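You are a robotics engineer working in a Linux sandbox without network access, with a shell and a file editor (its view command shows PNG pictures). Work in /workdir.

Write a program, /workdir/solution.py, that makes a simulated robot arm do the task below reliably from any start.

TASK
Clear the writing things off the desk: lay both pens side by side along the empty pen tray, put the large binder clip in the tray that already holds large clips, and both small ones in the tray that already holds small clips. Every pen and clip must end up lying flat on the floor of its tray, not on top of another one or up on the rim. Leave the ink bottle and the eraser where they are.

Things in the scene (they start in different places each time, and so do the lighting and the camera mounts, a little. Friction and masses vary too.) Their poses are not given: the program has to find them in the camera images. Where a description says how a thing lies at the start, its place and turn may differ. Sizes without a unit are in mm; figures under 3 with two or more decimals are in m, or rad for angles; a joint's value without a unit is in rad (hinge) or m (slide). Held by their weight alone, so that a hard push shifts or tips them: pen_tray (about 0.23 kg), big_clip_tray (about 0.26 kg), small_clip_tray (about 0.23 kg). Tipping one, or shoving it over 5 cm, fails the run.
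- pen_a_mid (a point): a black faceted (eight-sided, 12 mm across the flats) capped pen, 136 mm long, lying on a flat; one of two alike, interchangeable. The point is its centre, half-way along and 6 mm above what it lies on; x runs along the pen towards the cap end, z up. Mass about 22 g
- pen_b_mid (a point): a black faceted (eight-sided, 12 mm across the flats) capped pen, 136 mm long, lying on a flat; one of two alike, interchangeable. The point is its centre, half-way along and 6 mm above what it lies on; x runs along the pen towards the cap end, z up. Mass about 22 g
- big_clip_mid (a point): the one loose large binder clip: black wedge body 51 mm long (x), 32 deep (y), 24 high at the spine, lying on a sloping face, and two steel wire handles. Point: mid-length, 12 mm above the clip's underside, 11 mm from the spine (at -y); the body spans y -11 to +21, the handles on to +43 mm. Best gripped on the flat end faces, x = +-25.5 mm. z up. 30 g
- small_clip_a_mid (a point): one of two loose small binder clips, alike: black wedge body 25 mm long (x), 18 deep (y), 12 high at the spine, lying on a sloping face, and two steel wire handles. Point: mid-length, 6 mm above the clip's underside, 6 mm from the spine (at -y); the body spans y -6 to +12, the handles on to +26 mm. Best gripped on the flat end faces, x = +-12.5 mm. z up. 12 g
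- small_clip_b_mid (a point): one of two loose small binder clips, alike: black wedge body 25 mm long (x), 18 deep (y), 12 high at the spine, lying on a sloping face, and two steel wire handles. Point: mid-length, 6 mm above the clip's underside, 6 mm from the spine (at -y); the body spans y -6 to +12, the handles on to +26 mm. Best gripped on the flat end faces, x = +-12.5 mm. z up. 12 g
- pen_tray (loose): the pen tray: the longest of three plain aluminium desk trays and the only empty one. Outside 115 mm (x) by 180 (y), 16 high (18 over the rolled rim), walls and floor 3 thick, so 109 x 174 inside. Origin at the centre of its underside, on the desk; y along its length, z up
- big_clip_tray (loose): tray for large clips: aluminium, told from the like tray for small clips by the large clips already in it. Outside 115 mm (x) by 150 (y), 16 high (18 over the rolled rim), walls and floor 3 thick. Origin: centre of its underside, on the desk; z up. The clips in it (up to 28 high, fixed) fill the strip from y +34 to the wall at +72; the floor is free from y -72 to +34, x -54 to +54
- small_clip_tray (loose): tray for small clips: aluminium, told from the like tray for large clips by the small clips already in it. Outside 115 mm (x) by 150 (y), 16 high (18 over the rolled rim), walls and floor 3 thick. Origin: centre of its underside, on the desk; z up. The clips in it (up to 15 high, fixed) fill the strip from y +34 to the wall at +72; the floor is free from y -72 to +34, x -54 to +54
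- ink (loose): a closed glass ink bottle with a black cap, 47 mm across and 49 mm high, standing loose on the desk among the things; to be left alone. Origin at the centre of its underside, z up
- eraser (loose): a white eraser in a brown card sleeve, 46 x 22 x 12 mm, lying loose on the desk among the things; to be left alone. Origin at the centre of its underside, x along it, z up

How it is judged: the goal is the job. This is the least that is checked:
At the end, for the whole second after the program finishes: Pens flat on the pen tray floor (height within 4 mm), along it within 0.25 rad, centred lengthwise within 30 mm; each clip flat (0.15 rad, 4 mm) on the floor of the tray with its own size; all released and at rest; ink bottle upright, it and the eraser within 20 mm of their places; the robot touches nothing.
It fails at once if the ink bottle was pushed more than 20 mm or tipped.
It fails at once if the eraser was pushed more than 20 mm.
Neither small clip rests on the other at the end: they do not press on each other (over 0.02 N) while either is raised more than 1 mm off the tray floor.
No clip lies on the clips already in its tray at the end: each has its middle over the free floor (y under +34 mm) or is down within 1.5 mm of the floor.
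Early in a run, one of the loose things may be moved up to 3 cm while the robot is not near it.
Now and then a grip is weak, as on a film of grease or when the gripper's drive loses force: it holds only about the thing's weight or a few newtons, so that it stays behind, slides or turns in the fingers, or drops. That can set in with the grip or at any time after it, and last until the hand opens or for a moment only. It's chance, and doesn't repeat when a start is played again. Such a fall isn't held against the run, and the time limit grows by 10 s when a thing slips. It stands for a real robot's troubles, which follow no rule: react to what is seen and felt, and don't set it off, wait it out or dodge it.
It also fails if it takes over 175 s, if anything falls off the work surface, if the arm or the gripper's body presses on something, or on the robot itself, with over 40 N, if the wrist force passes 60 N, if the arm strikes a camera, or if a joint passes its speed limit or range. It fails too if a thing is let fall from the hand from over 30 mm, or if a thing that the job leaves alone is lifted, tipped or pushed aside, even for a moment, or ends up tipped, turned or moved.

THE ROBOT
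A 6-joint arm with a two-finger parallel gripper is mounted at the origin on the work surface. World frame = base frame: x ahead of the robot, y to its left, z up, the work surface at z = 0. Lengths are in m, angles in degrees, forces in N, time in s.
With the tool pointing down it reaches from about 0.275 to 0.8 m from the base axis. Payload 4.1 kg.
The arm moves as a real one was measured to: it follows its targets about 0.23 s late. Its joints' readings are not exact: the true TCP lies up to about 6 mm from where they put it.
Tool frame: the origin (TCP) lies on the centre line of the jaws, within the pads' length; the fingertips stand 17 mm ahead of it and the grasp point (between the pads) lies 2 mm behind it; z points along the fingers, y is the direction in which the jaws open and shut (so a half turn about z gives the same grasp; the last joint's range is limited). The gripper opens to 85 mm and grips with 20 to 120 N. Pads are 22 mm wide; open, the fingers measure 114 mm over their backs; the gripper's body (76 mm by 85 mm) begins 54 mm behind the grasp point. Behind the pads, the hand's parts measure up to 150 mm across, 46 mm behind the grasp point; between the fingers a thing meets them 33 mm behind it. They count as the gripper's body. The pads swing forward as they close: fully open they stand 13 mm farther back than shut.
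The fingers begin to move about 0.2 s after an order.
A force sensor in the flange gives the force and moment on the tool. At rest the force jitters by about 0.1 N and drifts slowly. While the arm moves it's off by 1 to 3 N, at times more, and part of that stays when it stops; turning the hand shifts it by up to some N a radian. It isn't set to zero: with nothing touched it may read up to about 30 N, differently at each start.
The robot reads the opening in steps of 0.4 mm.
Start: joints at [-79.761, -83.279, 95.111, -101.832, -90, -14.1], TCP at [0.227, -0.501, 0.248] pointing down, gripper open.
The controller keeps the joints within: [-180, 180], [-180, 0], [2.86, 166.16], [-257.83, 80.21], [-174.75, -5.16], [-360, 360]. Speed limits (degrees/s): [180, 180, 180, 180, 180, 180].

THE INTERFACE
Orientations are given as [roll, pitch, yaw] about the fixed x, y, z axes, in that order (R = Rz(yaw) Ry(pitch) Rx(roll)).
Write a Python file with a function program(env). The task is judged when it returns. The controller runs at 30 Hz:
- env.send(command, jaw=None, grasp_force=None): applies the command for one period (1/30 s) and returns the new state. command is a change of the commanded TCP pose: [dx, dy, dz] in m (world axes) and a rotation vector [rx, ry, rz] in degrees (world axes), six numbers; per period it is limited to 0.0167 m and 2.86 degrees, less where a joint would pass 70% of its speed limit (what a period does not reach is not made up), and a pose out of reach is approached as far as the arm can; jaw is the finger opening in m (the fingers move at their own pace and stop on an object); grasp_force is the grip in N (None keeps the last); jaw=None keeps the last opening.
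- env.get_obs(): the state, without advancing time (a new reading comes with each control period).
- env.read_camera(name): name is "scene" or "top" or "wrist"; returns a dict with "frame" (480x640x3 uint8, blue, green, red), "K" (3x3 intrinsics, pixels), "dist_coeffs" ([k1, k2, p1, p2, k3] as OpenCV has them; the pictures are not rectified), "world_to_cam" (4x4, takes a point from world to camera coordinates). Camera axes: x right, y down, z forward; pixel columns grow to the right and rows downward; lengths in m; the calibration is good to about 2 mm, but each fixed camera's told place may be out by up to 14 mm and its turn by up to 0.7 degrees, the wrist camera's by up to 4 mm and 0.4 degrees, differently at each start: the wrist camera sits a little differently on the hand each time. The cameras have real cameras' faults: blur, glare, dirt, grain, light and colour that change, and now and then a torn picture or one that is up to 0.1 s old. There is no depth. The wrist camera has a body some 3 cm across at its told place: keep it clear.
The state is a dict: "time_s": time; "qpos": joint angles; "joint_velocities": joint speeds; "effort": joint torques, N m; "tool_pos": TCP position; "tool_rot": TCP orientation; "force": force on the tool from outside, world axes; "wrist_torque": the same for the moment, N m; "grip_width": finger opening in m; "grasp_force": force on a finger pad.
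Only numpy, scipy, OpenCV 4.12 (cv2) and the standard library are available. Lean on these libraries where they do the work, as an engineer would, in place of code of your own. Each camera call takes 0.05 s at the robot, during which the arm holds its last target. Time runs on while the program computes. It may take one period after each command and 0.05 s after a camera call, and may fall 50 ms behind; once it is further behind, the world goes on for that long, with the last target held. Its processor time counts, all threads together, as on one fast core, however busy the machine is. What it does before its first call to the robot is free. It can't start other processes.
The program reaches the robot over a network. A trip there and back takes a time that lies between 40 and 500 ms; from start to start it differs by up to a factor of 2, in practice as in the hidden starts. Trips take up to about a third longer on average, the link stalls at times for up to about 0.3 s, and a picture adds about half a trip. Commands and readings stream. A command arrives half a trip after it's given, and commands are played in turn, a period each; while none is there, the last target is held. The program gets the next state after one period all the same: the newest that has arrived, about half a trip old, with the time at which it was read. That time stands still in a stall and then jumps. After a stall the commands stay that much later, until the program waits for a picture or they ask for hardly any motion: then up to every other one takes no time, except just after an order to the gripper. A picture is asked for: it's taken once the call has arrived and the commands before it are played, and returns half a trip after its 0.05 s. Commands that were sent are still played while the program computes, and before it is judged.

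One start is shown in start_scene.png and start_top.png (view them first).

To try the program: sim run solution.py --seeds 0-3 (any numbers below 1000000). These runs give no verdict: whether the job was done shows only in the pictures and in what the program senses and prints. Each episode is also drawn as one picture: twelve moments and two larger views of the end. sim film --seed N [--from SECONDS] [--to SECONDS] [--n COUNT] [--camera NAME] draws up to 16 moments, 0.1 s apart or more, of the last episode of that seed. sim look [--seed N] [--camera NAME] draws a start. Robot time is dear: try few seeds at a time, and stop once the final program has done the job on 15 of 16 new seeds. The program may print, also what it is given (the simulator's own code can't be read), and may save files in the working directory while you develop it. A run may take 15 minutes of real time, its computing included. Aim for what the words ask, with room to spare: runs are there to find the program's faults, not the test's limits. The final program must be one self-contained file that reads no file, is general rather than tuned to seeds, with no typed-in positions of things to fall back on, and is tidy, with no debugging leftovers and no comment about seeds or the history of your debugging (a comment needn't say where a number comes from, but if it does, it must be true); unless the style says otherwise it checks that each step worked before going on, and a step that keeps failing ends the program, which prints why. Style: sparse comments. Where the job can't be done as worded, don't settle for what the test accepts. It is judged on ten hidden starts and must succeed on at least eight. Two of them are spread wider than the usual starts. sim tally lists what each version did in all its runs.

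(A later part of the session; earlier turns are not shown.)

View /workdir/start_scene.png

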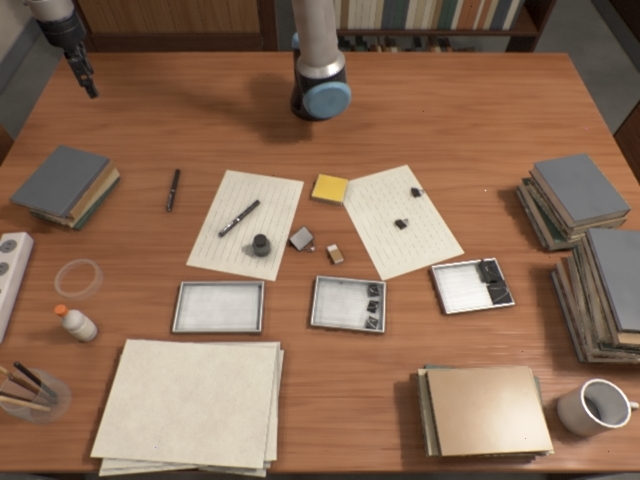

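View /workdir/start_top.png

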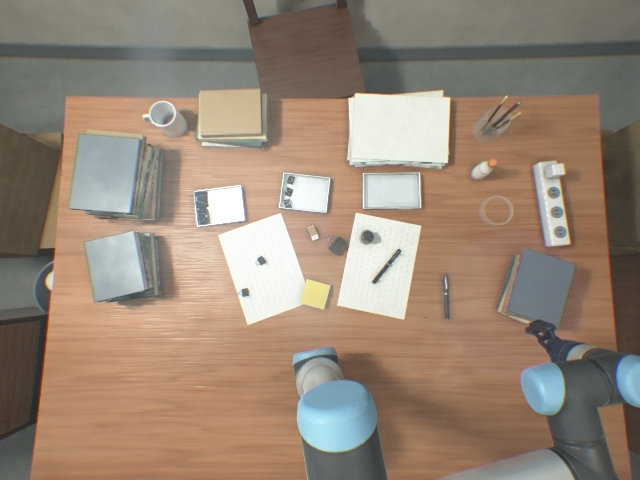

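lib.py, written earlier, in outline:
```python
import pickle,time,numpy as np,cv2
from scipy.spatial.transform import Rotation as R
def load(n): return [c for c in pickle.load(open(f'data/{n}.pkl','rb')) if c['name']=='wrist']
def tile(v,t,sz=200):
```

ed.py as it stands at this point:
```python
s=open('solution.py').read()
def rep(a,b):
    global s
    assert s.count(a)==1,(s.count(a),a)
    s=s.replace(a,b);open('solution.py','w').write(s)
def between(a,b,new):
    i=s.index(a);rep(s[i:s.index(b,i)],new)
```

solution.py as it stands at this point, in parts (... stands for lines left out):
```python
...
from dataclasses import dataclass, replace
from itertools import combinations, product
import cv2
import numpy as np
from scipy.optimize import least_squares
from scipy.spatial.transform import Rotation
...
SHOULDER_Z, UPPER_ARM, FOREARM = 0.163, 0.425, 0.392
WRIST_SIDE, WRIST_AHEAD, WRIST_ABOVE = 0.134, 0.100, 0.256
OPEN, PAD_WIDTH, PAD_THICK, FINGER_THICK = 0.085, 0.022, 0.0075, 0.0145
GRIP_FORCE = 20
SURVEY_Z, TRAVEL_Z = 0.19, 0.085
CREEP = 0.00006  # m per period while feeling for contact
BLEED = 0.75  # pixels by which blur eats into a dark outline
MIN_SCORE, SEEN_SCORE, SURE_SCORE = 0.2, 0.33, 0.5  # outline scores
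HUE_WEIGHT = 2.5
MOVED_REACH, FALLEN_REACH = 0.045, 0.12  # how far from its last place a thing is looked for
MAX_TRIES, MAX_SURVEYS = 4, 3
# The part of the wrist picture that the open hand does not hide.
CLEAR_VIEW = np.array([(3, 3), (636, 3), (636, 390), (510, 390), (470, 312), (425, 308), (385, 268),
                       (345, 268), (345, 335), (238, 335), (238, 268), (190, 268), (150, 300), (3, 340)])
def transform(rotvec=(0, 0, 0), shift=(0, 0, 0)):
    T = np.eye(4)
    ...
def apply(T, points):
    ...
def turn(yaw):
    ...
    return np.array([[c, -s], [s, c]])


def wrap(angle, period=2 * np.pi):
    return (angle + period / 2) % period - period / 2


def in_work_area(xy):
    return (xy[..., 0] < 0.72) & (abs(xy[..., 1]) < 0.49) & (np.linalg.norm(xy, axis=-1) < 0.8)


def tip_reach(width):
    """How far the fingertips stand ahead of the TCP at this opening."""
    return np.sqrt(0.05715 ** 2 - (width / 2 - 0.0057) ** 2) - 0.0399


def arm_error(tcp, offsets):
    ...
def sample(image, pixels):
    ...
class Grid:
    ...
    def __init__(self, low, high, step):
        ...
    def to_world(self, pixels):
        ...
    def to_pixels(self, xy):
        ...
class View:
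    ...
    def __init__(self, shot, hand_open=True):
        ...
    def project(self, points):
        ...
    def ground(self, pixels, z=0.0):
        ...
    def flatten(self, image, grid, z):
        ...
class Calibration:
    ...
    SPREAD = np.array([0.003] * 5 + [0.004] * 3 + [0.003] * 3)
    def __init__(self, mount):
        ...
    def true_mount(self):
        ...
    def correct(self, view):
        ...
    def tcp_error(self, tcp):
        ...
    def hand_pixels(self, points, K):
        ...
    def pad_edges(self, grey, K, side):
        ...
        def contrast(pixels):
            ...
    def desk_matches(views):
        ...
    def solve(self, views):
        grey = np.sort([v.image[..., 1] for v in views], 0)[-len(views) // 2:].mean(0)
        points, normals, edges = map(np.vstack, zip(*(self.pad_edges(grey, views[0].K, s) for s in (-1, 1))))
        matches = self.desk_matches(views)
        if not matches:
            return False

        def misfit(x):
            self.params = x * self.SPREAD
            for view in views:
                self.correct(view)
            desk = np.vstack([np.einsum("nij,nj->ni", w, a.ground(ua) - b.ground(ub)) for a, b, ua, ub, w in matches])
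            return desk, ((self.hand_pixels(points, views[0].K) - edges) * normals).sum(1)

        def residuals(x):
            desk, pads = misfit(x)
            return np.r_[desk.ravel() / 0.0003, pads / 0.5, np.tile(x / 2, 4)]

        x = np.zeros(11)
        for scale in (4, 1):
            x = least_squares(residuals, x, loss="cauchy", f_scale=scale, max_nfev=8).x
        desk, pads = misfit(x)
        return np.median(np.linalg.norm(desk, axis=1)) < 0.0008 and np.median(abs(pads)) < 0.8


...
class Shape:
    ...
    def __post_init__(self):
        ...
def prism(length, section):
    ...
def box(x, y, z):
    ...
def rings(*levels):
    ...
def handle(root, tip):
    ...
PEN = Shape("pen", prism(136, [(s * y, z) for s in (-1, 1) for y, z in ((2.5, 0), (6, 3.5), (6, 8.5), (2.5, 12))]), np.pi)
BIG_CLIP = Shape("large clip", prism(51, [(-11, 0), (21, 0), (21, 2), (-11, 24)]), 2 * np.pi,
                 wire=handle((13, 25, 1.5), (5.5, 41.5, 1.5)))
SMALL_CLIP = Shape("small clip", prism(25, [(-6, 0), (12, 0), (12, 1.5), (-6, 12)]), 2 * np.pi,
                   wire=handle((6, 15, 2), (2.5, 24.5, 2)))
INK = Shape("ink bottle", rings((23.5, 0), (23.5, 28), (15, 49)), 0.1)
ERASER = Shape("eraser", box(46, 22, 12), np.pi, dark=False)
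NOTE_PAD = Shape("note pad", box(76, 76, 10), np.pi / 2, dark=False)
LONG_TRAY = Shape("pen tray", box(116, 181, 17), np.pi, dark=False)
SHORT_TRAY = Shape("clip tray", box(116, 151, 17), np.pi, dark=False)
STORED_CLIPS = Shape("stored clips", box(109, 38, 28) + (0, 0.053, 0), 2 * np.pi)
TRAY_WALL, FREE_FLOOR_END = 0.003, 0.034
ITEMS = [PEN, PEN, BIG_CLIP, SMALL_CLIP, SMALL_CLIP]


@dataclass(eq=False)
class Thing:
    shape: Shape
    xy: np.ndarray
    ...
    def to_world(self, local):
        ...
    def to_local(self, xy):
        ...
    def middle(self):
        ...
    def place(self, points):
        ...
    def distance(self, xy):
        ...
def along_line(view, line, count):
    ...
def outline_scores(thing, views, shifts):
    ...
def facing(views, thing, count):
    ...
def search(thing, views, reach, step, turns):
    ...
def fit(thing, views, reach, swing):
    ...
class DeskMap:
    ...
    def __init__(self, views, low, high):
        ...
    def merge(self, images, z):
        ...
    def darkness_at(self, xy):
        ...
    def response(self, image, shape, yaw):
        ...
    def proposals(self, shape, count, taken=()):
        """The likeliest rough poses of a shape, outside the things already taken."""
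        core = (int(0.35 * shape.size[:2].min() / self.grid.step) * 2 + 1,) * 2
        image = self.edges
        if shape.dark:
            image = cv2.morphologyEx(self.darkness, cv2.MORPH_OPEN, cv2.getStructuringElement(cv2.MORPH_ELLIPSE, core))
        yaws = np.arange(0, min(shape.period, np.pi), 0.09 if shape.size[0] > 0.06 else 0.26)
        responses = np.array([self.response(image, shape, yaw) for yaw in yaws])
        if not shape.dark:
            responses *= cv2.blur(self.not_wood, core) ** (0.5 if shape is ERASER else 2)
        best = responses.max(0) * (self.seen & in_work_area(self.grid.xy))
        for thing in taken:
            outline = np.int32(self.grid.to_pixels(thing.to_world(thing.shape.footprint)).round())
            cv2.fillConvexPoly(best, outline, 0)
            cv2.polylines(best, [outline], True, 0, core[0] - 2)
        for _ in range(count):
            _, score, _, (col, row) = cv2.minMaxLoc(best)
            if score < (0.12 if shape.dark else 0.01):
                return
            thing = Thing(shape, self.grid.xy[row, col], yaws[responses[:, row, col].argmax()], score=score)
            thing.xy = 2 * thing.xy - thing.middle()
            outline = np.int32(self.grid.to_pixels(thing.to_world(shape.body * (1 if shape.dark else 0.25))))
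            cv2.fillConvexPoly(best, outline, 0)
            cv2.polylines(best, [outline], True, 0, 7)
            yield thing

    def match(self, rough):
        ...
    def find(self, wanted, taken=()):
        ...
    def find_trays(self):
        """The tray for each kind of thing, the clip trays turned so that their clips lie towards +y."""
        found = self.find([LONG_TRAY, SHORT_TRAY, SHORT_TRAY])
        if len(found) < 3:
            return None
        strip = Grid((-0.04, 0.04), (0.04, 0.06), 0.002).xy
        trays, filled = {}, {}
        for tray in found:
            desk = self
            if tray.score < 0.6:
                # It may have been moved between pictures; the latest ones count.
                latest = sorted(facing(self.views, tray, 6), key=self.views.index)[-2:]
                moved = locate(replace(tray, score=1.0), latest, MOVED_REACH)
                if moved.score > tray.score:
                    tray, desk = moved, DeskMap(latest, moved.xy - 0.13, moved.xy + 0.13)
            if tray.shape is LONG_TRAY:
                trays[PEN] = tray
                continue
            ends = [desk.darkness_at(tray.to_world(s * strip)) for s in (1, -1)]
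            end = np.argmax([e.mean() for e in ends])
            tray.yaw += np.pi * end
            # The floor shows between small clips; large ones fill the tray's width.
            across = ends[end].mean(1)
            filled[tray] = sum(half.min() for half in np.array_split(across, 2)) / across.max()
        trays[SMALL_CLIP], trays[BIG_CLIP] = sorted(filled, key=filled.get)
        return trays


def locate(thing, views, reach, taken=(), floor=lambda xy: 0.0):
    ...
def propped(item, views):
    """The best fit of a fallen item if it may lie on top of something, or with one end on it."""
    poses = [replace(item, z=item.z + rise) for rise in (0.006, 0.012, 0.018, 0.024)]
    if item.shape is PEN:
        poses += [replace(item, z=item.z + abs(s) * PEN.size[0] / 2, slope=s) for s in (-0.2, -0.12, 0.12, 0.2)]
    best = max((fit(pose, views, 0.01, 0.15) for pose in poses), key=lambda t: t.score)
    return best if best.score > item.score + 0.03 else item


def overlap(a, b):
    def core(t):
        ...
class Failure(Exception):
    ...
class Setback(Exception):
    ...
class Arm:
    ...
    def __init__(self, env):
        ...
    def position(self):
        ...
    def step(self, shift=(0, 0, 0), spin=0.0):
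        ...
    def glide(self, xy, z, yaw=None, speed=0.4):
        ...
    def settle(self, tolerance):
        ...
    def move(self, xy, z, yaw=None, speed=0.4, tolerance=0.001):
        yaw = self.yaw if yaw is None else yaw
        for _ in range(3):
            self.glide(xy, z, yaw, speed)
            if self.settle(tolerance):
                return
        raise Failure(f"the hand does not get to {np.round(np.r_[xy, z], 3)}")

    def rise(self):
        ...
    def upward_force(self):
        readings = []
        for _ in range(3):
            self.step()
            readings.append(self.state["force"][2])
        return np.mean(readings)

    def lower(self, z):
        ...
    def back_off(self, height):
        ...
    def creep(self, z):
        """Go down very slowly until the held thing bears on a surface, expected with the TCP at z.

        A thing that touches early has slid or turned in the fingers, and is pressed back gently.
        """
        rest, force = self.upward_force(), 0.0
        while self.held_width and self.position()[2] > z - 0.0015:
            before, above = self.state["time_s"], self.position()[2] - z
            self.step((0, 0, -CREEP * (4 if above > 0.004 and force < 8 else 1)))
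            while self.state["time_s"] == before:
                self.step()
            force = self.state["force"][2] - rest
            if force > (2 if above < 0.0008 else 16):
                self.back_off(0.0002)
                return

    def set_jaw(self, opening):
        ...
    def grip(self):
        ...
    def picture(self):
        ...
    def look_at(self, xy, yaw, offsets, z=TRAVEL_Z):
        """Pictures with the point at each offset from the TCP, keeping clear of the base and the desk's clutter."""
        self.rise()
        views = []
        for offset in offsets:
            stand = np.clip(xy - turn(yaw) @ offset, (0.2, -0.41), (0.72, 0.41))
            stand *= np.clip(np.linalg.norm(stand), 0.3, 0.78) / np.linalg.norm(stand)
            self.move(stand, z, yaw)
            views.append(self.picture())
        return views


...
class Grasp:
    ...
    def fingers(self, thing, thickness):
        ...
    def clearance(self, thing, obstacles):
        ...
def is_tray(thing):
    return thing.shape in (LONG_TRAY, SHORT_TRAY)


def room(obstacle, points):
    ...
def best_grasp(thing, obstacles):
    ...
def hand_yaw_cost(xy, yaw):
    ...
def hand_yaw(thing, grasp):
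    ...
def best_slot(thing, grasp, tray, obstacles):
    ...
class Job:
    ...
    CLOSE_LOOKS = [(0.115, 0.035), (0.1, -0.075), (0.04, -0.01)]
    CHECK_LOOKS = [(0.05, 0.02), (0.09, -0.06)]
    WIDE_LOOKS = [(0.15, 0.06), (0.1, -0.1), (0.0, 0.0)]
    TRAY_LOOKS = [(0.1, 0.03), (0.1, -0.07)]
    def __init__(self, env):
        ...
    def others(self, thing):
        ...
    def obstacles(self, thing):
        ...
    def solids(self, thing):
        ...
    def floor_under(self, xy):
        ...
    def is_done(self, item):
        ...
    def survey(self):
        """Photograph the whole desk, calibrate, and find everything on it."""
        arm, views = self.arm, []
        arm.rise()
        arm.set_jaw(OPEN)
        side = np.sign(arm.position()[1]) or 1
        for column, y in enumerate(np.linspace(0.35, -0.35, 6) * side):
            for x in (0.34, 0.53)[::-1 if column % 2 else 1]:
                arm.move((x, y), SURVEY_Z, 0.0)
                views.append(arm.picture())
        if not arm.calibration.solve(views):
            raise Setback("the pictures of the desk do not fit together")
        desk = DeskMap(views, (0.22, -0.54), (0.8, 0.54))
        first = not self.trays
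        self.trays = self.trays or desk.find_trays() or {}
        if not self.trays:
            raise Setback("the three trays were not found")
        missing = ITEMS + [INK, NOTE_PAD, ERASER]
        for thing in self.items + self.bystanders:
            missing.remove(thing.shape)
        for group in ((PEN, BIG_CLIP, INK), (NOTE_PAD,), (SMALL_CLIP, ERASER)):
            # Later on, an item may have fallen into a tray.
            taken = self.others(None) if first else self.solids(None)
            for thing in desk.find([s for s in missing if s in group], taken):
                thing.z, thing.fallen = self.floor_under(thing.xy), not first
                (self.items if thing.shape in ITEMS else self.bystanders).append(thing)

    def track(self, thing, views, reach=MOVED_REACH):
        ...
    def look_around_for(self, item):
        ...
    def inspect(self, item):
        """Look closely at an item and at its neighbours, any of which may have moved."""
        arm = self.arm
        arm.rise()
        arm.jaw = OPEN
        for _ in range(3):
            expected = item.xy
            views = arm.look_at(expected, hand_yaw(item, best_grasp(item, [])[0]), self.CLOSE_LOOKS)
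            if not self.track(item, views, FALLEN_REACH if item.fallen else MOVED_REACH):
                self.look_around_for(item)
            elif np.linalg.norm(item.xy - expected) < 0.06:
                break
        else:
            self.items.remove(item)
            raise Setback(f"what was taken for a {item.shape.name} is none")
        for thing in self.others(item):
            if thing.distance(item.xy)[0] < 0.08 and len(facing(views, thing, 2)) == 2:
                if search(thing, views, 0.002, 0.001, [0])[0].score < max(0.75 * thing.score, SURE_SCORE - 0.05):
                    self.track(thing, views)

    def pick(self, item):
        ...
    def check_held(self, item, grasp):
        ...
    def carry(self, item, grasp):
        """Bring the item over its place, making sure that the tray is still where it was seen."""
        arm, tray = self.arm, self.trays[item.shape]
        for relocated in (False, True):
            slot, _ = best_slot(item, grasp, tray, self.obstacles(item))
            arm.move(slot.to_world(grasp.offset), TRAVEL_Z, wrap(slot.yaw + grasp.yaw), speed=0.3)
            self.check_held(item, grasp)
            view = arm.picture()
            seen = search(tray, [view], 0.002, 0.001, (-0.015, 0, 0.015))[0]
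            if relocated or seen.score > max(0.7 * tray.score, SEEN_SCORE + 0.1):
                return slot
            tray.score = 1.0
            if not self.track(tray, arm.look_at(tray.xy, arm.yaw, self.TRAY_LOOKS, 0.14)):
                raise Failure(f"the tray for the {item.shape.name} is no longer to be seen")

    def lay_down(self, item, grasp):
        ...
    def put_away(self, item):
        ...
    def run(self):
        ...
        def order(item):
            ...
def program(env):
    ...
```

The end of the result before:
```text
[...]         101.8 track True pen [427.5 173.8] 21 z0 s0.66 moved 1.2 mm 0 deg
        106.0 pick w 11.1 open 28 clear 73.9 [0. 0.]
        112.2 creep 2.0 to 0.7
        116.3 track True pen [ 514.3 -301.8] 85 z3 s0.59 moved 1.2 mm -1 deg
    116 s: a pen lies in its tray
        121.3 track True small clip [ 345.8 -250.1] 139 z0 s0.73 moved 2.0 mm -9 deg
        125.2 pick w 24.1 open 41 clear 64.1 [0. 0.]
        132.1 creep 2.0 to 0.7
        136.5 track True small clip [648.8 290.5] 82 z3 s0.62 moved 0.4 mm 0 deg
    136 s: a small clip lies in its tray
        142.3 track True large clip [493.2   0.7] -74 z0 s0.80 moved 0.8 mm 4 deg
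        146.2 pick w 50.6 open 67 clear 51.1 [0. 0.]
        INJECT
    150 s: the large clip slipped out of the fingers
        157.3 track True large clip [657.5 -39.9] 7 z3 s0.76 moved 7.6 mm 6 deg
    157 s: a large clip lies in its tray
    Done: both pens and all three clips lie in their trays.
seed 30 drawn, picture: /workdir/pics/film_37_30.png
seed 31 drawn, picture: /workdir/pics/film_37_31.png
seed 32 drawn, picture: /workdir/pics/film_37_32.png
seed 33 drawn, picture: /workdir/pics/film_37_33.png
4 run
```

```bash
cd /workdir; cat > b4.py <<'E'
import sys
from lib import *
T=[]
for n in sys.argv[1:]:
    for e in replay(n):
        if e[0]=='track' and e[2].z>0 and len(e[1])==3: T+=[tile(v,e[2],210) for v in e[1]]
T+=[T[0]*0]*(-len(T)%9);cv2.imwrite('m.png',np.vstack([np.hstack(T[i:i+9]) for i in range(0,len(T),9)]))
E
python3 b4.py 30 31 32 33
cat > ends.py <<'E'
import re,cv2,numpy as np
T=[]
for s,p in re.findall(r'seed (\d+) drawn, picture: (\S+)',open('log.txt').read()):
    f=cv2.resize(cv2.imread(p)[800:990,730:1080],None,fx=2.6,fy=2.6,interpolation=cv2.INTER_CUBIC);cv2.putText(f,s,(5,25),0,.9,(0,255,0),2);T.append(f)
T+=[T[0]*0]*(len(T)%2);cv2.imwrite('m2.png',np.vstack([np.hstack(T[i:i+2]) for i in range(0,len(T),2)]))
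E
python3 ends.py
```

View /workdir/m.png

View /workdir/m2.png

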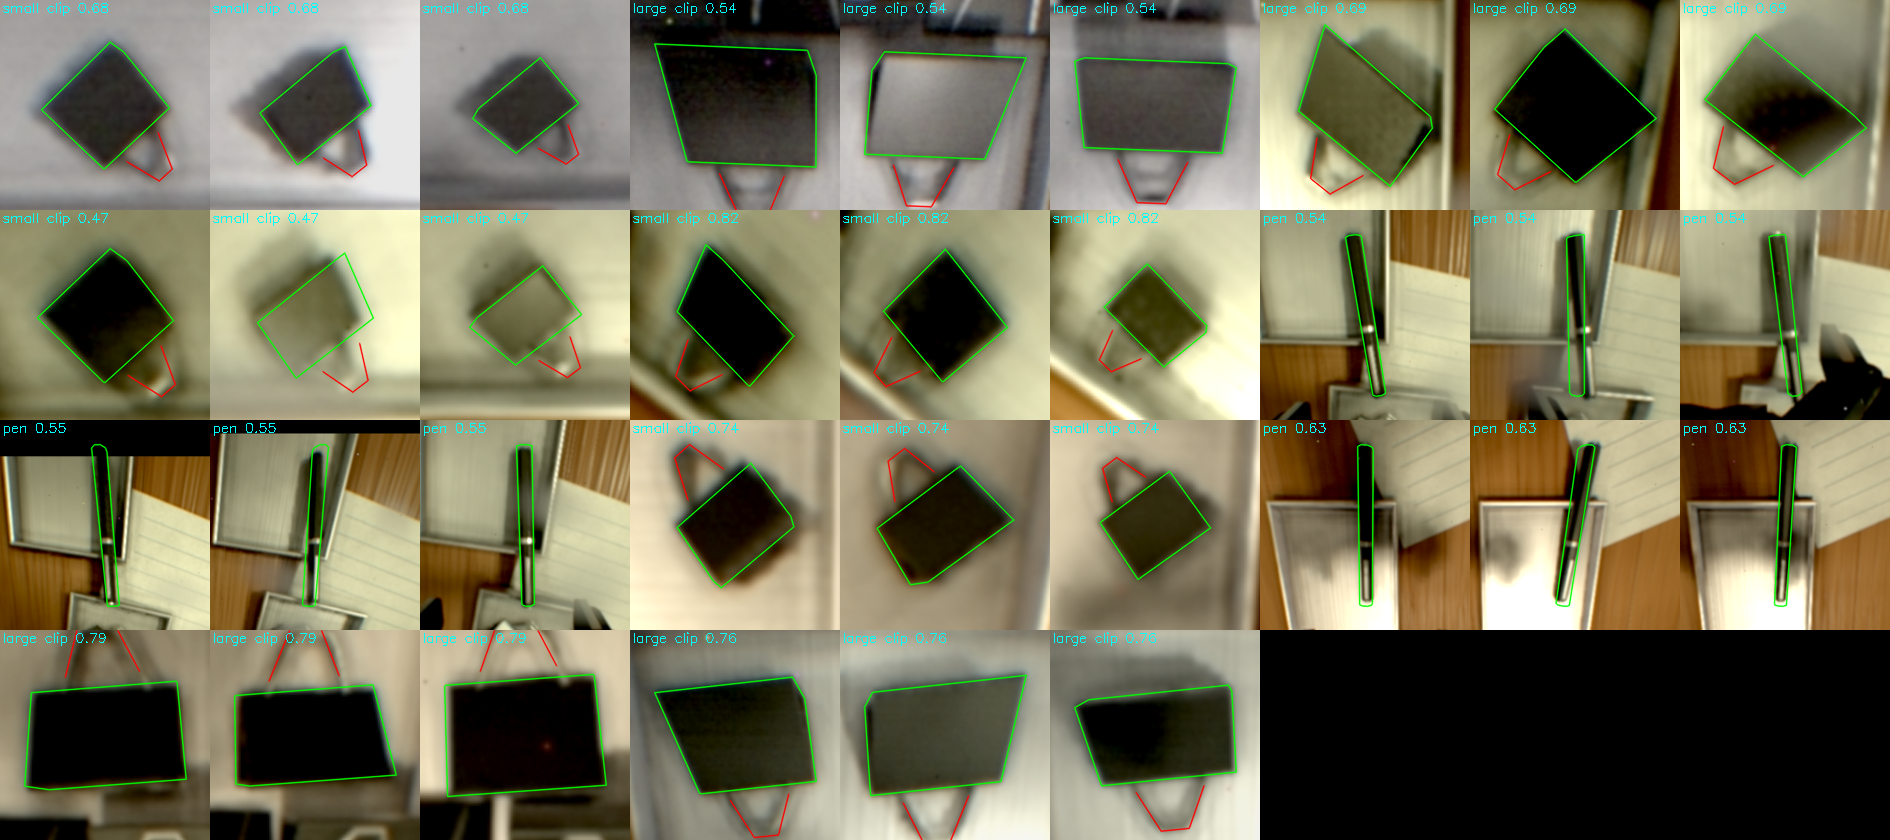

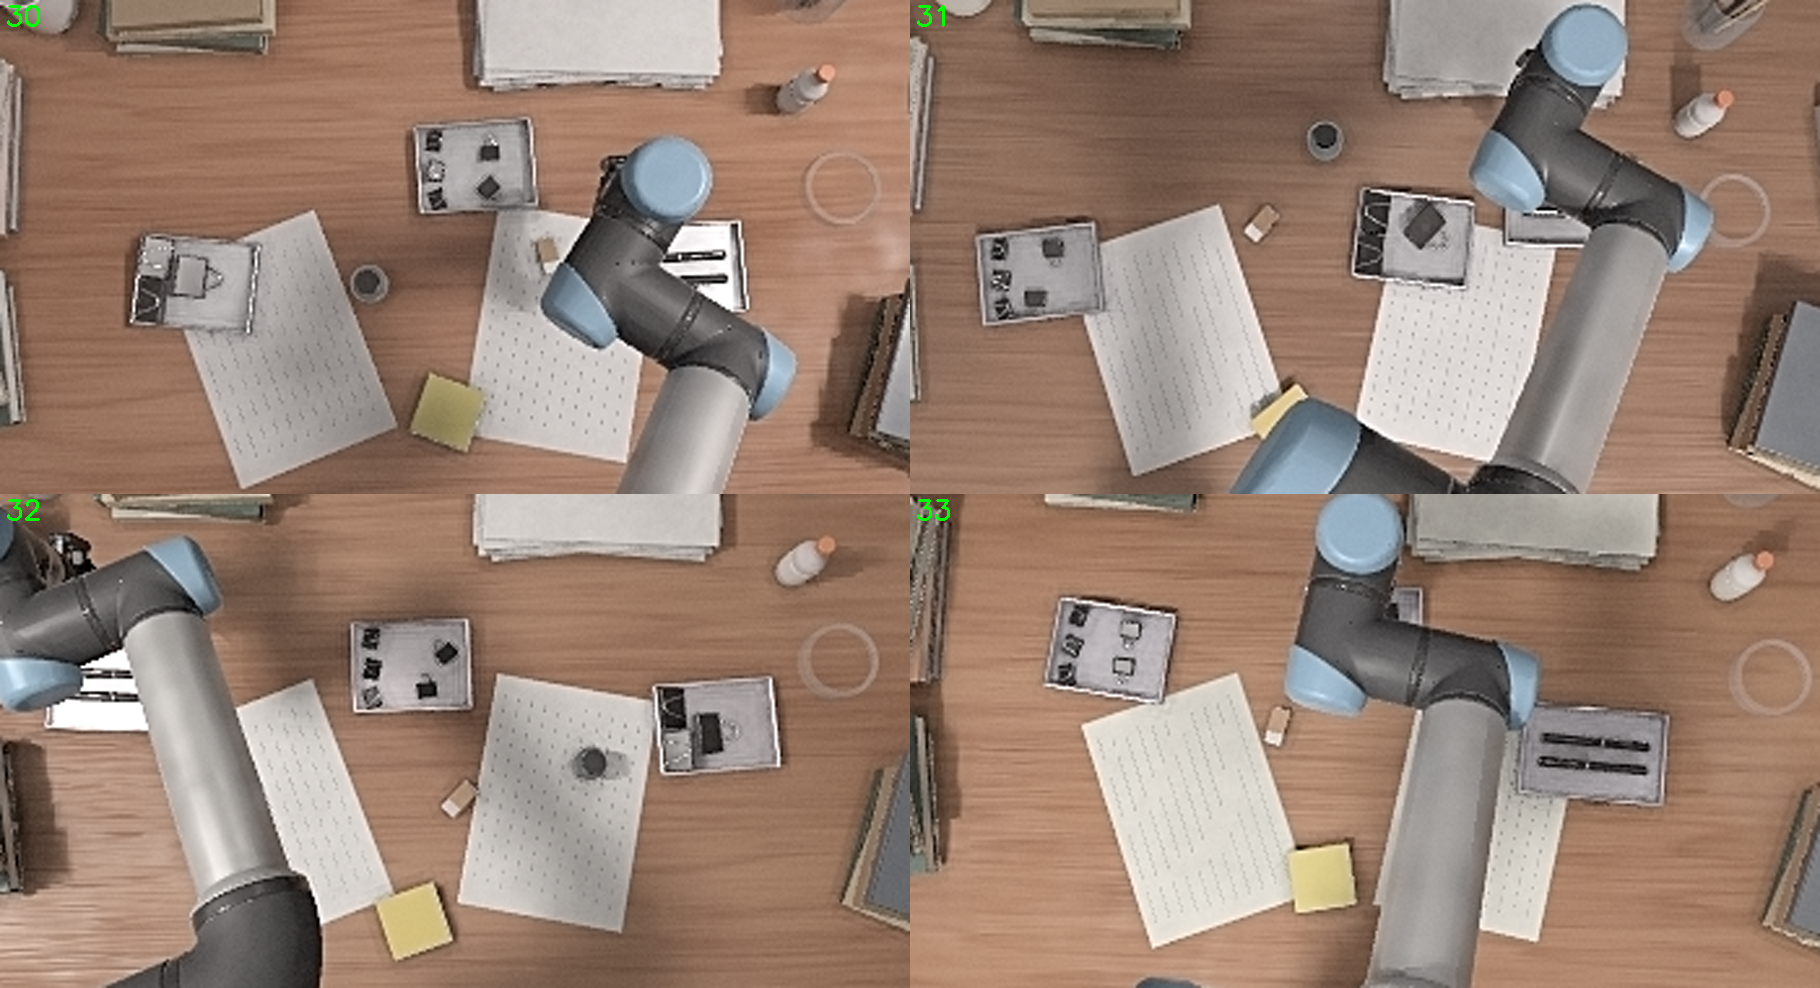

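```bash
cd /workdir; python3 - <<'E'
from ed import *
rep("best.score > item.score + 0.03 else item","best.score > item.score + (0.03 if item.shape is PEN else 0.07) else item")
rep("> z - 0.0015","> z - 0.001")
between("def in_work_area","def tip_reach",'''def in_work_area(xy, ahead):
    radius = np.linalg.norm(xy, axis=-1)
    return (xy[..., 0] < ahead) & (abs(xy[..., 1]) < 0.49) & (radius > 0.26) & (radius < 0.8)


''')
rep("in_work_area(self.grid.xy)","in_work_area(self.grid.xy, 0.76 if shape in TRAYS else 0.73)")
rep("ITEMS = [PEN","TRAYS = [LONG_TRAY, SHORT_TRAY, SHORT_TRAY]\nITEMS = [PEN")
rep("self.find([LONG_TRAY, SHORT_TRAY, SHORT_TRAY])","self.find(TRAYS)");rep("in (LONG_TRAY, SHORT_TRAY)","in TRAYS")
rep("(0.34, 0.53)","(0.325, 0.55)");rep("(0.22, -0.54), (0.8, 0.54)","(0.17, -0.57), (0.82, 0.57)")
rep('''        return np.median(np.linalg.norm(desk, axis=1)) < 0.0008 and np.median(abs(pads)) < 0.8
''','''        if np.median(np.linalg.norm(desk, axis=1)) < 0.0008 and np.median(abs(pads)) < 0.8:
            return True
        self.params = before
        return False
''')
rep("        x = np.zeros(11)\n","        before, x = self.params, np.zeros(11)\n")
rep('''            slot, _ = best_slot(item, grasp, tray, self.obstacles(item))
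''','''            slot, clearance = best_slot(item, grasp, tray, self.obstacles(item))
            if clearance < 0:
                raise Failure(f"there is no room for the {item.shape.name} in its tray")
''')
between("        for _ in range(3):\n            expected","        for thing in self.others(item):",'''        doubtful, seen = item.score < SURE_SCORE - 0.05 and not item.fallen, False
        for _ in range(3):
            expected = item.xy
            views = arm.look_at(expected, hand_yaw(item, best_grasp(item, [])[0]), self.CLOSE_LOOKS)
            seen = self.track(item, views, FALLEN_REACH if item.fallen else MOVED_REACH)
            if doubtful or seen and np.linalg.norm(item.xy - expected) < 0.07:
                break
            if not seen:
                self.look_around_for(item)
        if not seen or doubtful and item.score < SURE_SCORE:
            self.items.remove(item)
            raise Setback(f"what was taken for a {item.shape.name} is none")
''')
rep("doubtful, seen = item.score < SURE_SCORE - 0.05 and not item.fallen, False","doubtful = item.score < SURE_SCORE - 0.05 and not item.fallen")
rep('''        for offset in offsets:
            stand = np.clip(xy - turn(yaw) @ offset, (0.2, -0.41), (0.72, 0.41))
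''','''        mirrored = [xy - np.multiply(offsets, (1, side)) @ turn(yaw).T for side in (1, -1)]
        for stand in min(mirrored, key=lambda stands: max(abs(stands[:, 1]).max(), 0.33)):
            stand = np.clip(stand, (0.2, -0.41), (0.72, 0.41))
''')
E
cat > b5.py <<'E'
from lib import *
import solution as S,glob
from solution import *
log=[];m0=DeskMap.match
def m(s,r):t=m0(s,r);log.append(t);return t
DeskMap.match=m
for n in (2,5,6,7,8,10,11,20,21,22,30,31,32,33):
    V=replay(n)[0][1];log.clear();M=DeskMap(V,(.17,-.57),(.82,.57));T=M.find_trays();A=list(T.values())
    fl=[]
    for k in (BIG_CLIP,SMALL_CLIP):
        a=M.darkness_at(T[k].to_world(Grid((-.04,.04),(.04,.06),.002).xy)).mean(1);fl.append(sum(h.min() for h in np.array_split(a,2))/a.max())
    for g in ([PEN,PEN,BIG_CLIP,INK],[NOTE_PAD],[SMALL_CLIP]*2+[ERASER]):A+=M.find(g,A)
    print(n,len(A),np.array(fl),' '.join('%s %.2f/%.2f'%(sh.name[:5],min(t.score for t in A if t.shape is sh),max([t.score for t in log if t.shape is sh and not any(overlap(t,a) for a in A)],default=0)) for sh in (LONG_TRAY,SHORT_TRAY,PEN,BIG_CLIP,SMALL_CLIP,INK,ERASER)))
D=pickle.load(open('data/s1.pkl','rb'))[:2]
for nm,a,b in (('glue tip',(130+565/1.6,110+84/1.6),(51,316)),):
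    X=cv2.triangulatePoints(*[c['world_to_cam'][:3] for c in D],*[cv2.undistortPoints(np.array([[p]],float),c['K'],np.array(c['dist_coeffs']))[0].T for c,p in zip(D,(a,b))]);print(nm,(X[:3]/X[3]).T*1e3)
E
OMP_NUM_THREADS=1 python3 b5.py; sed -n '/^class Job/,$p' solution.py
```

```text
2 11 [1.33 0.64] pen t 0.57/0.00 clip  0.59/0.00 pen 0.58/0.34 large 0.42/0.00 small 0.57/0.00 ink b 0.53/0.00 erase 0.53/0.36
5 11 [1.79 0.53] pen t 0.74/0.00 clip  0.75/0.00 pen 0.70/0.29 large 0.68/0.00 small 0.74/0.37 ink b 0.62/0.00 erase 0.56/0.36
6 11 [1.42 0.87] pen t 0.55/0.00 clip  0.60/0.00 pen 0.57/0.00 large 0.53/0.00 small 0.47/0.00 ink b 0.51/0.00 erase 0.48/0.19
7 11 [1.52 0.73] pen t 0.65/0.00 clip  0.69/0.00 pen 0.70/0.00 large 0.54/0.00 small 0.55/0.00 ink b 0.53/0.00 erase 0.47/0.34
8 11 [1.73 0.64] pen t 0.69/0.00 clip  0.64/0.00 pen 0.67/0.19 large 0.56/0.00 small 0.54/0.36 ink b 0.42/0.00 erase 0.53/0.31
10 11 [1.72 1.04] pen t 0.70/0.00 clip  0.66/0.00 pen 0.66/0.20 large 0.83/0.00 small 0.53/0.36 ink b 0.58/0.00 erase 0.52/0.23
11 11 [1.45 0.87] pen t 0.64/0.00 clip  0.67/0.00 pen 0.67/0.24 large 0.82/0.00 small 0.62/0.35 ink b 0.58/0.00 erase 0.65/0.28
20 11 [1.73 0.9 ] pen t 0.72/0.00 clip  0.70/0.00 pen 0.72/0.00 large 0.68/0.00 small 0.63/0.39 ink b 0.65/0.00 erase 0.50/0.30
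21 11 [1.84 0.59] pen t 0.72/0.00 clip  0.72/0.00 pen 0.58/0.00 large 0.63/0.00 small 0.64/0.00 ink b 0.61/0.00 erase 0.53/0.26
22 11 [1.86 0.8 ] pen t 0.71/0.00 clip  0.64/0.00 pen 0.66/0.00 large 0.76/0.00 small 0.75/0.25 ink b 0.64/0.00 erase 0.67/0.32
30 11 [1.34 0.38] pen t 0.67/0.00 clip  0.64/0.00 pen 0.72/0.41 large 0.68/0.00 small 0.75/0.00 ink b 0.64/0.00 erase 0.51/0.21
31 11 [1.5  0.64] pen t 0.70/0.00 clip  0.67/0.00 pen 0.66/0.26 large 0.75/0.00 small 0.63/0.49 ink b 0.65/0.15 erase 0.60/0.43
32 11 [1.3 0. ] pen t 0.71/0.00 clip  0.67/0.00 pen 0.73/0.43 large 0.64/0.00 small 0.66/0.00 ink b 0.49/0.00 erase 0.64/0.27
33 11 [1.76 0.87] pen t 0.63/0.00 clip  0.71/0.00 pen 0.72/0.25 large 0.75/0.00 small 0.70/0.23 ink b 0.45/0.00 erase 0.64/0.23
glue tip [[ 719.48 -471.97   85.01]]
class Job:
    # Where a thing lies, ahead and to the left of the TCP, in each picture of it.
    CLOSE_LOOKS = [(0.115, 0.035), (0.1, -0.075), (0.04, -0.01)]
    CHECK_LOOKS = [(0.05, 0.02), (0.09, -0.06)]
    WIDE_LOOKS = [(0.15, 0.06), (0.1, -0.1), (0.0, 0.0)]
    TRAY_LOOKS = [(0.1, 0.03), (0.1, -0.07)]

    def __init__(self, env):
        self.arm = Arm(env)
        self.trays, self.items, self.bystanders, self.dropped = {}, [], [], None

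    def others(self, thing):
        return [t for t in (*self.trays.values(), *self.items, *self.bystanders) if t is not thing]

    def obstacles(self, thing):
        return self.others(thing) + [replace(self.trays[s], shape=STORED_CLIPS) for s in (BIG_CLIP, SMALL_CLIP)]

    def solids(self, thing):
        return [t for t in self.obstacles(thing) if not is_tray(t)]

    def floor_under(self, xy):
        return TRAY_WALL * any(t.distance(xy)[0] < 0 for t in self.trays.values())

    def is_done(self, item):
        tray = self.trays[item.shape]
        outline = tray.to_local(item.to_world(item.shape.footprint))
        inside = (abs(outline) < tray.shape.size[:2] / 2 - TRAY_WALL + 0.002).all()
        if not inside or item.z > TRAY_WALL:
            return False
        if item.shape is PEN:
            return abs(wrap(item.yaw - tray.yaw - np.pi / 2, np.pi)) < 0.12
        return outline[:, 1].max() < FREE_FLOOR_END + 0.001

    def survey(self):
        """Photograph the whole desk, calibrate, and find everything on it."""
        arm, views = self.arm, []
        arm.rise()
        arm.set_jaw(OPEN)
        side = np.sign(arm.position()[1]) or 1
        for column, y in enumerate(np.linspace(0.35, -0.35, 6) * side):
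            for x in (0.325, 0.55)[::-1 if column % 2 else 1]:
                arm.move((x, y), SURVEY_Z, 0.0)
                views.append(arm.picture())
        if not arm.calibration.solve(views):
            raise Setback("the pictures of the desk do not fit together")
        desk = DeskMap(views, (0.17, -0.57), (0.82, 0.57))
        first = not self.trays
        self.trays = self.trays or desk.find_trays() or {}
        if not self.trays:
            raise Setback("the three trays were not found")
        missing = ITEMS + [INK, NOTE_PAD, ERASER]
        for thing in self.items + self.bystanders:
            missing.remove(thing.shape)
        for group in ((PEN, BIG_CLIP, INK), (NOTE_PAD,), (SMALL_CLIP, ERASER)):
            # Later on, an item may have fallen into a tray.
            taken = self.others(None) if first else self.solids(None)
            for thing in desk.find([s for s in missing if s in group], taken):
                thing.z, thing.fallen = self.floor_under(thing.xy), not first
                (self.items if thing.shape in ITEMS else self.bystanders).append(thing)

    def track(self, thing, views, reach=MOVED_REACH):
        """Update a thing from new views. False if it is not seen."""
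        if thing in self.items:
            lying = replace(thing, z=self.floor_under(thing.xy), slope=0.0)
            best = locate(lying, views, reach, self.solids(thing), self.floor_under)
            if thing.fallen:
                best = propped(best, views)
        else:
            best = locate(thing, views, reach, () if is_tray(thing) else self.solids(thing))
        if best.score < SEEN_SCORE:
            return False
        thing.xy, thing.yaw, thing.z, thing.slope, thing.score = best.xy, best.yaw, best.z, best.slope, best.score
        return True

    def look_around_for(self, item):
        item.fallen, item.score = True, 1.0
        if not self.track(item, self.arm.look_at(item.xy, self.arm.yaw, self.WIDE_LOOKS, SURVEY_Z), 1.5 * FALLEN_REACH):
            self.items.remove(item)
            raise Setback(f"the {item.shape.name} is not to be seen near its last place")

    def inspect(self, item):
        """Look closely at an item and at its neighbours, any of which may have moved."""
        arm = self.arm
        arm.rise()
        arm.jaw = OPEN
        doubtful = item.score < SURE_SCORE - 0.05 and not item.fallen
        for _ in range(3):
            expected = item.xy
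            views = arm.look_at(expected, hand_yaw(item, best_grasp(item, [])[0]), self.CLOSE_LOOKS)
            seen = self.track(item, views, FALLEN_REACH if item.fallen else MOVED_REACH)
            if doubtful or seen and np.linalg.norm(item.xy - expected) < 0.07:
                break
            if not seen:
                self.look_around_for(item)
        if not seen or doubtful and item.score < SURE_SCORE:
            self.items.remove(item)
            raise Setback(f"what was taken for a {item.shape.name} is none")
        for thing in self.others(item):
            if thing.distance(item.xy)[0] < 0.08 and len(facing(views, thing, 2)) == 2:
                if search(thing, views, 0.002, 0.001, [0])[0].score < max(0.75 * thing.score, SURE_SCORE - 0.05):
                    self.track(thing, views)

    def pick(self, item):
        arm = self.arm
        grasp, clearance = best_grasp(item, self.obstacles(item))
        if clearance < 0.0005:
            raise Setback(f"no room for the fingers beside the {item.shape.name}")
        yaw = hand_yaw(item, grasp)
        if abs(wrap(yaw - arm.yaw, np.pi)) < 0.3:
            yaw = arm.yaw + wrap(yaw - arm.yaw, np.pi)
        arm.jaw = grasp.opening
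        arm.move(item.to_world(grasp.offset), TRAVEL_Z - 0.005, yaw, tolerance=0.003)
        arm.set_jaw(grasp.opening)
        if not arm.lower(item.z + item.slope * grasp.offset[0] + grasp.height):
            raise Setback(f"the fingers met something beside the {item.shape.name}")
        width = arm.grip()
        if abs(width - grasp.width) > 0.003:
            arm.set_jaw(grasp.opening)
            raise Setback(f"the fingers closed to {width * 1000:.0f} mm on the {item.shape.name}")
        arm.held_width = width
        arm.rise()
        return replace(grasp, yaw=yaw - item.yaw, opening=grasp.width + 0.009)

    def check_held(self, item, grasp):
        if not self.arm.held_width:
            item.xy = np.array(self.arm.lost_in["tool_pos"][:2])
            item.yaw = np.radians(self.arm.lost_in["tool_rot"][2]) - grasp.yaw
            item.fallen, item.score, self.dropped = True, 1.0, item
            raise Setback(f"the {item.shape.name} slipped out of the fingers")

    def carry(self, item, grasp):
        """Bring the item over its place, making sure that the tray is still where it was seen."""
        arm, tray = self.arm, self.trays[item.shape]
        for relocated in (False, True):
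            slot, clearance = best_slot(item, grasp, tray, self.obstacles(item))
            if clearance < 0:
                raise Failure(f"there is no room for the {item.shape.name} in its tray")
            arm.move(slot.to_world(grasp.offset), TRAVEL_Z, wrap(slot.yaw + grasp.yaw), speed=0.3)
            self.check_held(item, grasp)
            view = arm.picture()
            seen = search(tray, [view], 0.002, 0.001, (-0.015, 0, 0.015))[0]
            if relocated or seen.score > max(0.7 * tray.score, SEEN_SCORE + 0.1):
                return slot
            tray.score = 1.0
            if not self.track(tray, arm.look_at(tray.xy, arm.yaw, self.TRAY_LOOKS, 0.14)):
                raise Failure(f"the tray for the {item.shape.name} is no longer to be seen")

    def lay_down(self, item, grasp):
        arm = self.arm
        slot = self.carry(item, grasp)
        arm.lower(slot.z + grasp.height + 0.002)
        self.check_held(item, grasp)
        arm.creep(slot.z + grasp.height)
        self.check_held(item, grasp)
        arm.set_jaw(grasp.opening)
        arm.rise()
        arm.jaw = OPEN
        item.xy, item.yaw = slot.xy, slot.yaw
        if not self.track(item, arm.look_at(item.xy, arm.yaw, self.CHECK_LOOKS)):
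            self.look_around_for(item)
        if not self.is_done(item):
            raise Setback(f"the {item.shape.name} does not lie properly in its tray")

    def put_away(self, item):
        self.inspect(item)
        if not self.is_done(item):
            grasp = self.pick(item)
            self.check_held(item, grasp)
            self.lay_down(item, grasp)
        print(f"{self.arm.state['time_s']:.0f} s: a {item.shape.name} lies in its tray")

    def run(self):
        tries, surveys = {}, 0

        def order(item):
            cramped = best_grasp(item, self.obstacles(item))[1] < 0.005
            return tries.get(item, 0), cramped, np.linalg.norm(item.xy - self.arm.position()[:2])

        while True:
            left = [self.dropped] if self.dropped else [t for t in self.items if not self.is_done(t)]
            if not left and len(self.items) == len(ITEMS):
                return
            try:
                if left:
                    item, self.dropped = min(left, key=order), None
                    tries[item] = tries.get(item, 0) + 1
                    if tries[item] > MAX_TRIES:
                        raise Failure(f"a {item.shape.name} could not be put away in {MAX_TRIES} tries")
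                    self.put_away(item)
                else:
                    surveys += 1
                    if surveys > MAX_SURVEYS:
                        raise Failure(f"only {len(self.items)} of the {len(ITEMS)} pens and clips were found")
                    self.survey()
            except Setback as setback:
                print(f"{self.arm.state['time_s']:.0f} s: {setback}")


def program(env):
    job = Job(env)
    try:
        job.run()
        print("Done: both pens and all three clips lie in their trays.")
    except Failure as failure:
        print(f"Stopped: {failure}.")
    job.arm.rise()
    job.arm.settle(0.002)
```

```bash
cd /workdir; python3 - <<'E'
from ed import *
rep("MIN_SCORE, SEEN_SCORE, SURE_SCORE = 0.2, 0.33, 0.5","MIN_SCORE, SEEN_SCORE, FAIR_SCORE, SURE_SCORE = 0.2, 0.33, 0.42, 0.5")
rep("item.score < SURE_SCORE - 0.05 and","item.score < SURE_SCORE and")
rep("if not seen or doubtful and item.score < SURE_SCORE:","if not seen or (doubtful and item.score < FAIR_SCORE):")
rep("if doubtful or seen and np.linalg.norm(item.xy - expected) < 0.07:","if doubtful or (seen and np.linalg.norm(item.xy - expected) < 0.07):")
rep("thing.score, SURE_SCORE - 0.05)","thing.score, FAIR_SCORE)");rep("SEEN_SCORE + 0.1","FAIR_SCORE")
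rep('''        self.check_held(item, grasp)
        arm.set_jaw(grasp.opening)
''','''        self.check_held(item, grasp)
        item.fallen = arm.position()[2] > slot.z + grasp.height + 0.002
        arm.set_jaw(grasp.opening)
''')
E
cat > ends.py <<'E'
import re,cv2,numpy as np
T=[]
for s,p in re.findall(r'seed (\d+) drawn, picture: (\S+)',open('log.txt').read()):
    im=cv2.imread(p);f=cv2.resize(im[800:990,730:1080],(700,380),interpolation=cv2.INTER_CUBIC);cv2.putText(f,s,(5,25),0,.9,(0,255,0),2)
    T.append(np.hstack([f,cv2.copyMakeBorder(cv2.resize(im[676:1036,130:490],(300,300)),0,80,0,0,0)]))
T+=[T[0]*0]*(len(T)%2);cv2.imwrite('m2.png',np.vstack([np.hstack(T[i:i+2]) for i in range(0,len(T),2)]))
E
sim run solution.py --seeds 1000-1007 > log.txt; sed 's/peaks (forces[^)]*)//' log.txt | grep -v -e 'lies in its' -e drawn -e printed; python3 ends.py
```

View /workdir/m2.png

```text
seed 1000: ran (119.51 s, 4.55 s of it while the program computed)
  : {'wrist_N': 6.13, 'joint_speed': 0.56}
    Done: both pens and all three clips lie in their trays.
seed 1001: ran (126.16 s, 4.12 s of it while the program computed)
  : {'wrist_N': 6.5, 'joint_speed': 0.55}
    Done: both pens and all three clips lie in their trays.
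seed 1002: ran (123.85 s, 3.87 s of it while the program computed)
  : {'wrist_N': 6.14, 'joint_speed': 0.63}
    Done: both pens and all three clips lie in their trays.
seed 1003: ran (120.83 s, 4.02 s of it while the program computed)
  : {'wrist_N': 6.17, 'joint_speed': 0.61}
    Done: both pens and all three clips lie in their trays.
seed 1004: ran (118.32 s, 4.13 s of it while the program computed)
  : {'wrist_N': 5.7, 'joint_speed': 0.58}
    Done: both pens and all three clips lie in their trays.
seed 1005: ran (117.44 s, 3.92 s of it while the program computed)
  : {'wrist_N': 6.49, 'joint_speed': 0.65}
    Done: both pens and all three clips lie in their trays.
seed 1006: ran (119.53 s, 4.3 s of it while the program computed)
  : {'wrist_N': 6.99, 'joint_speed': 0.59}
    Stopped: the tray for the pen is no longer to be seen.
seed 1007: ran (112.12 s, 4.05 s of it while the program computed)
  : {'wrist_N': 5.99, 'joint_speed': 0.64}
    Done: both pens and all three clips lie in their trays.
8 run
```

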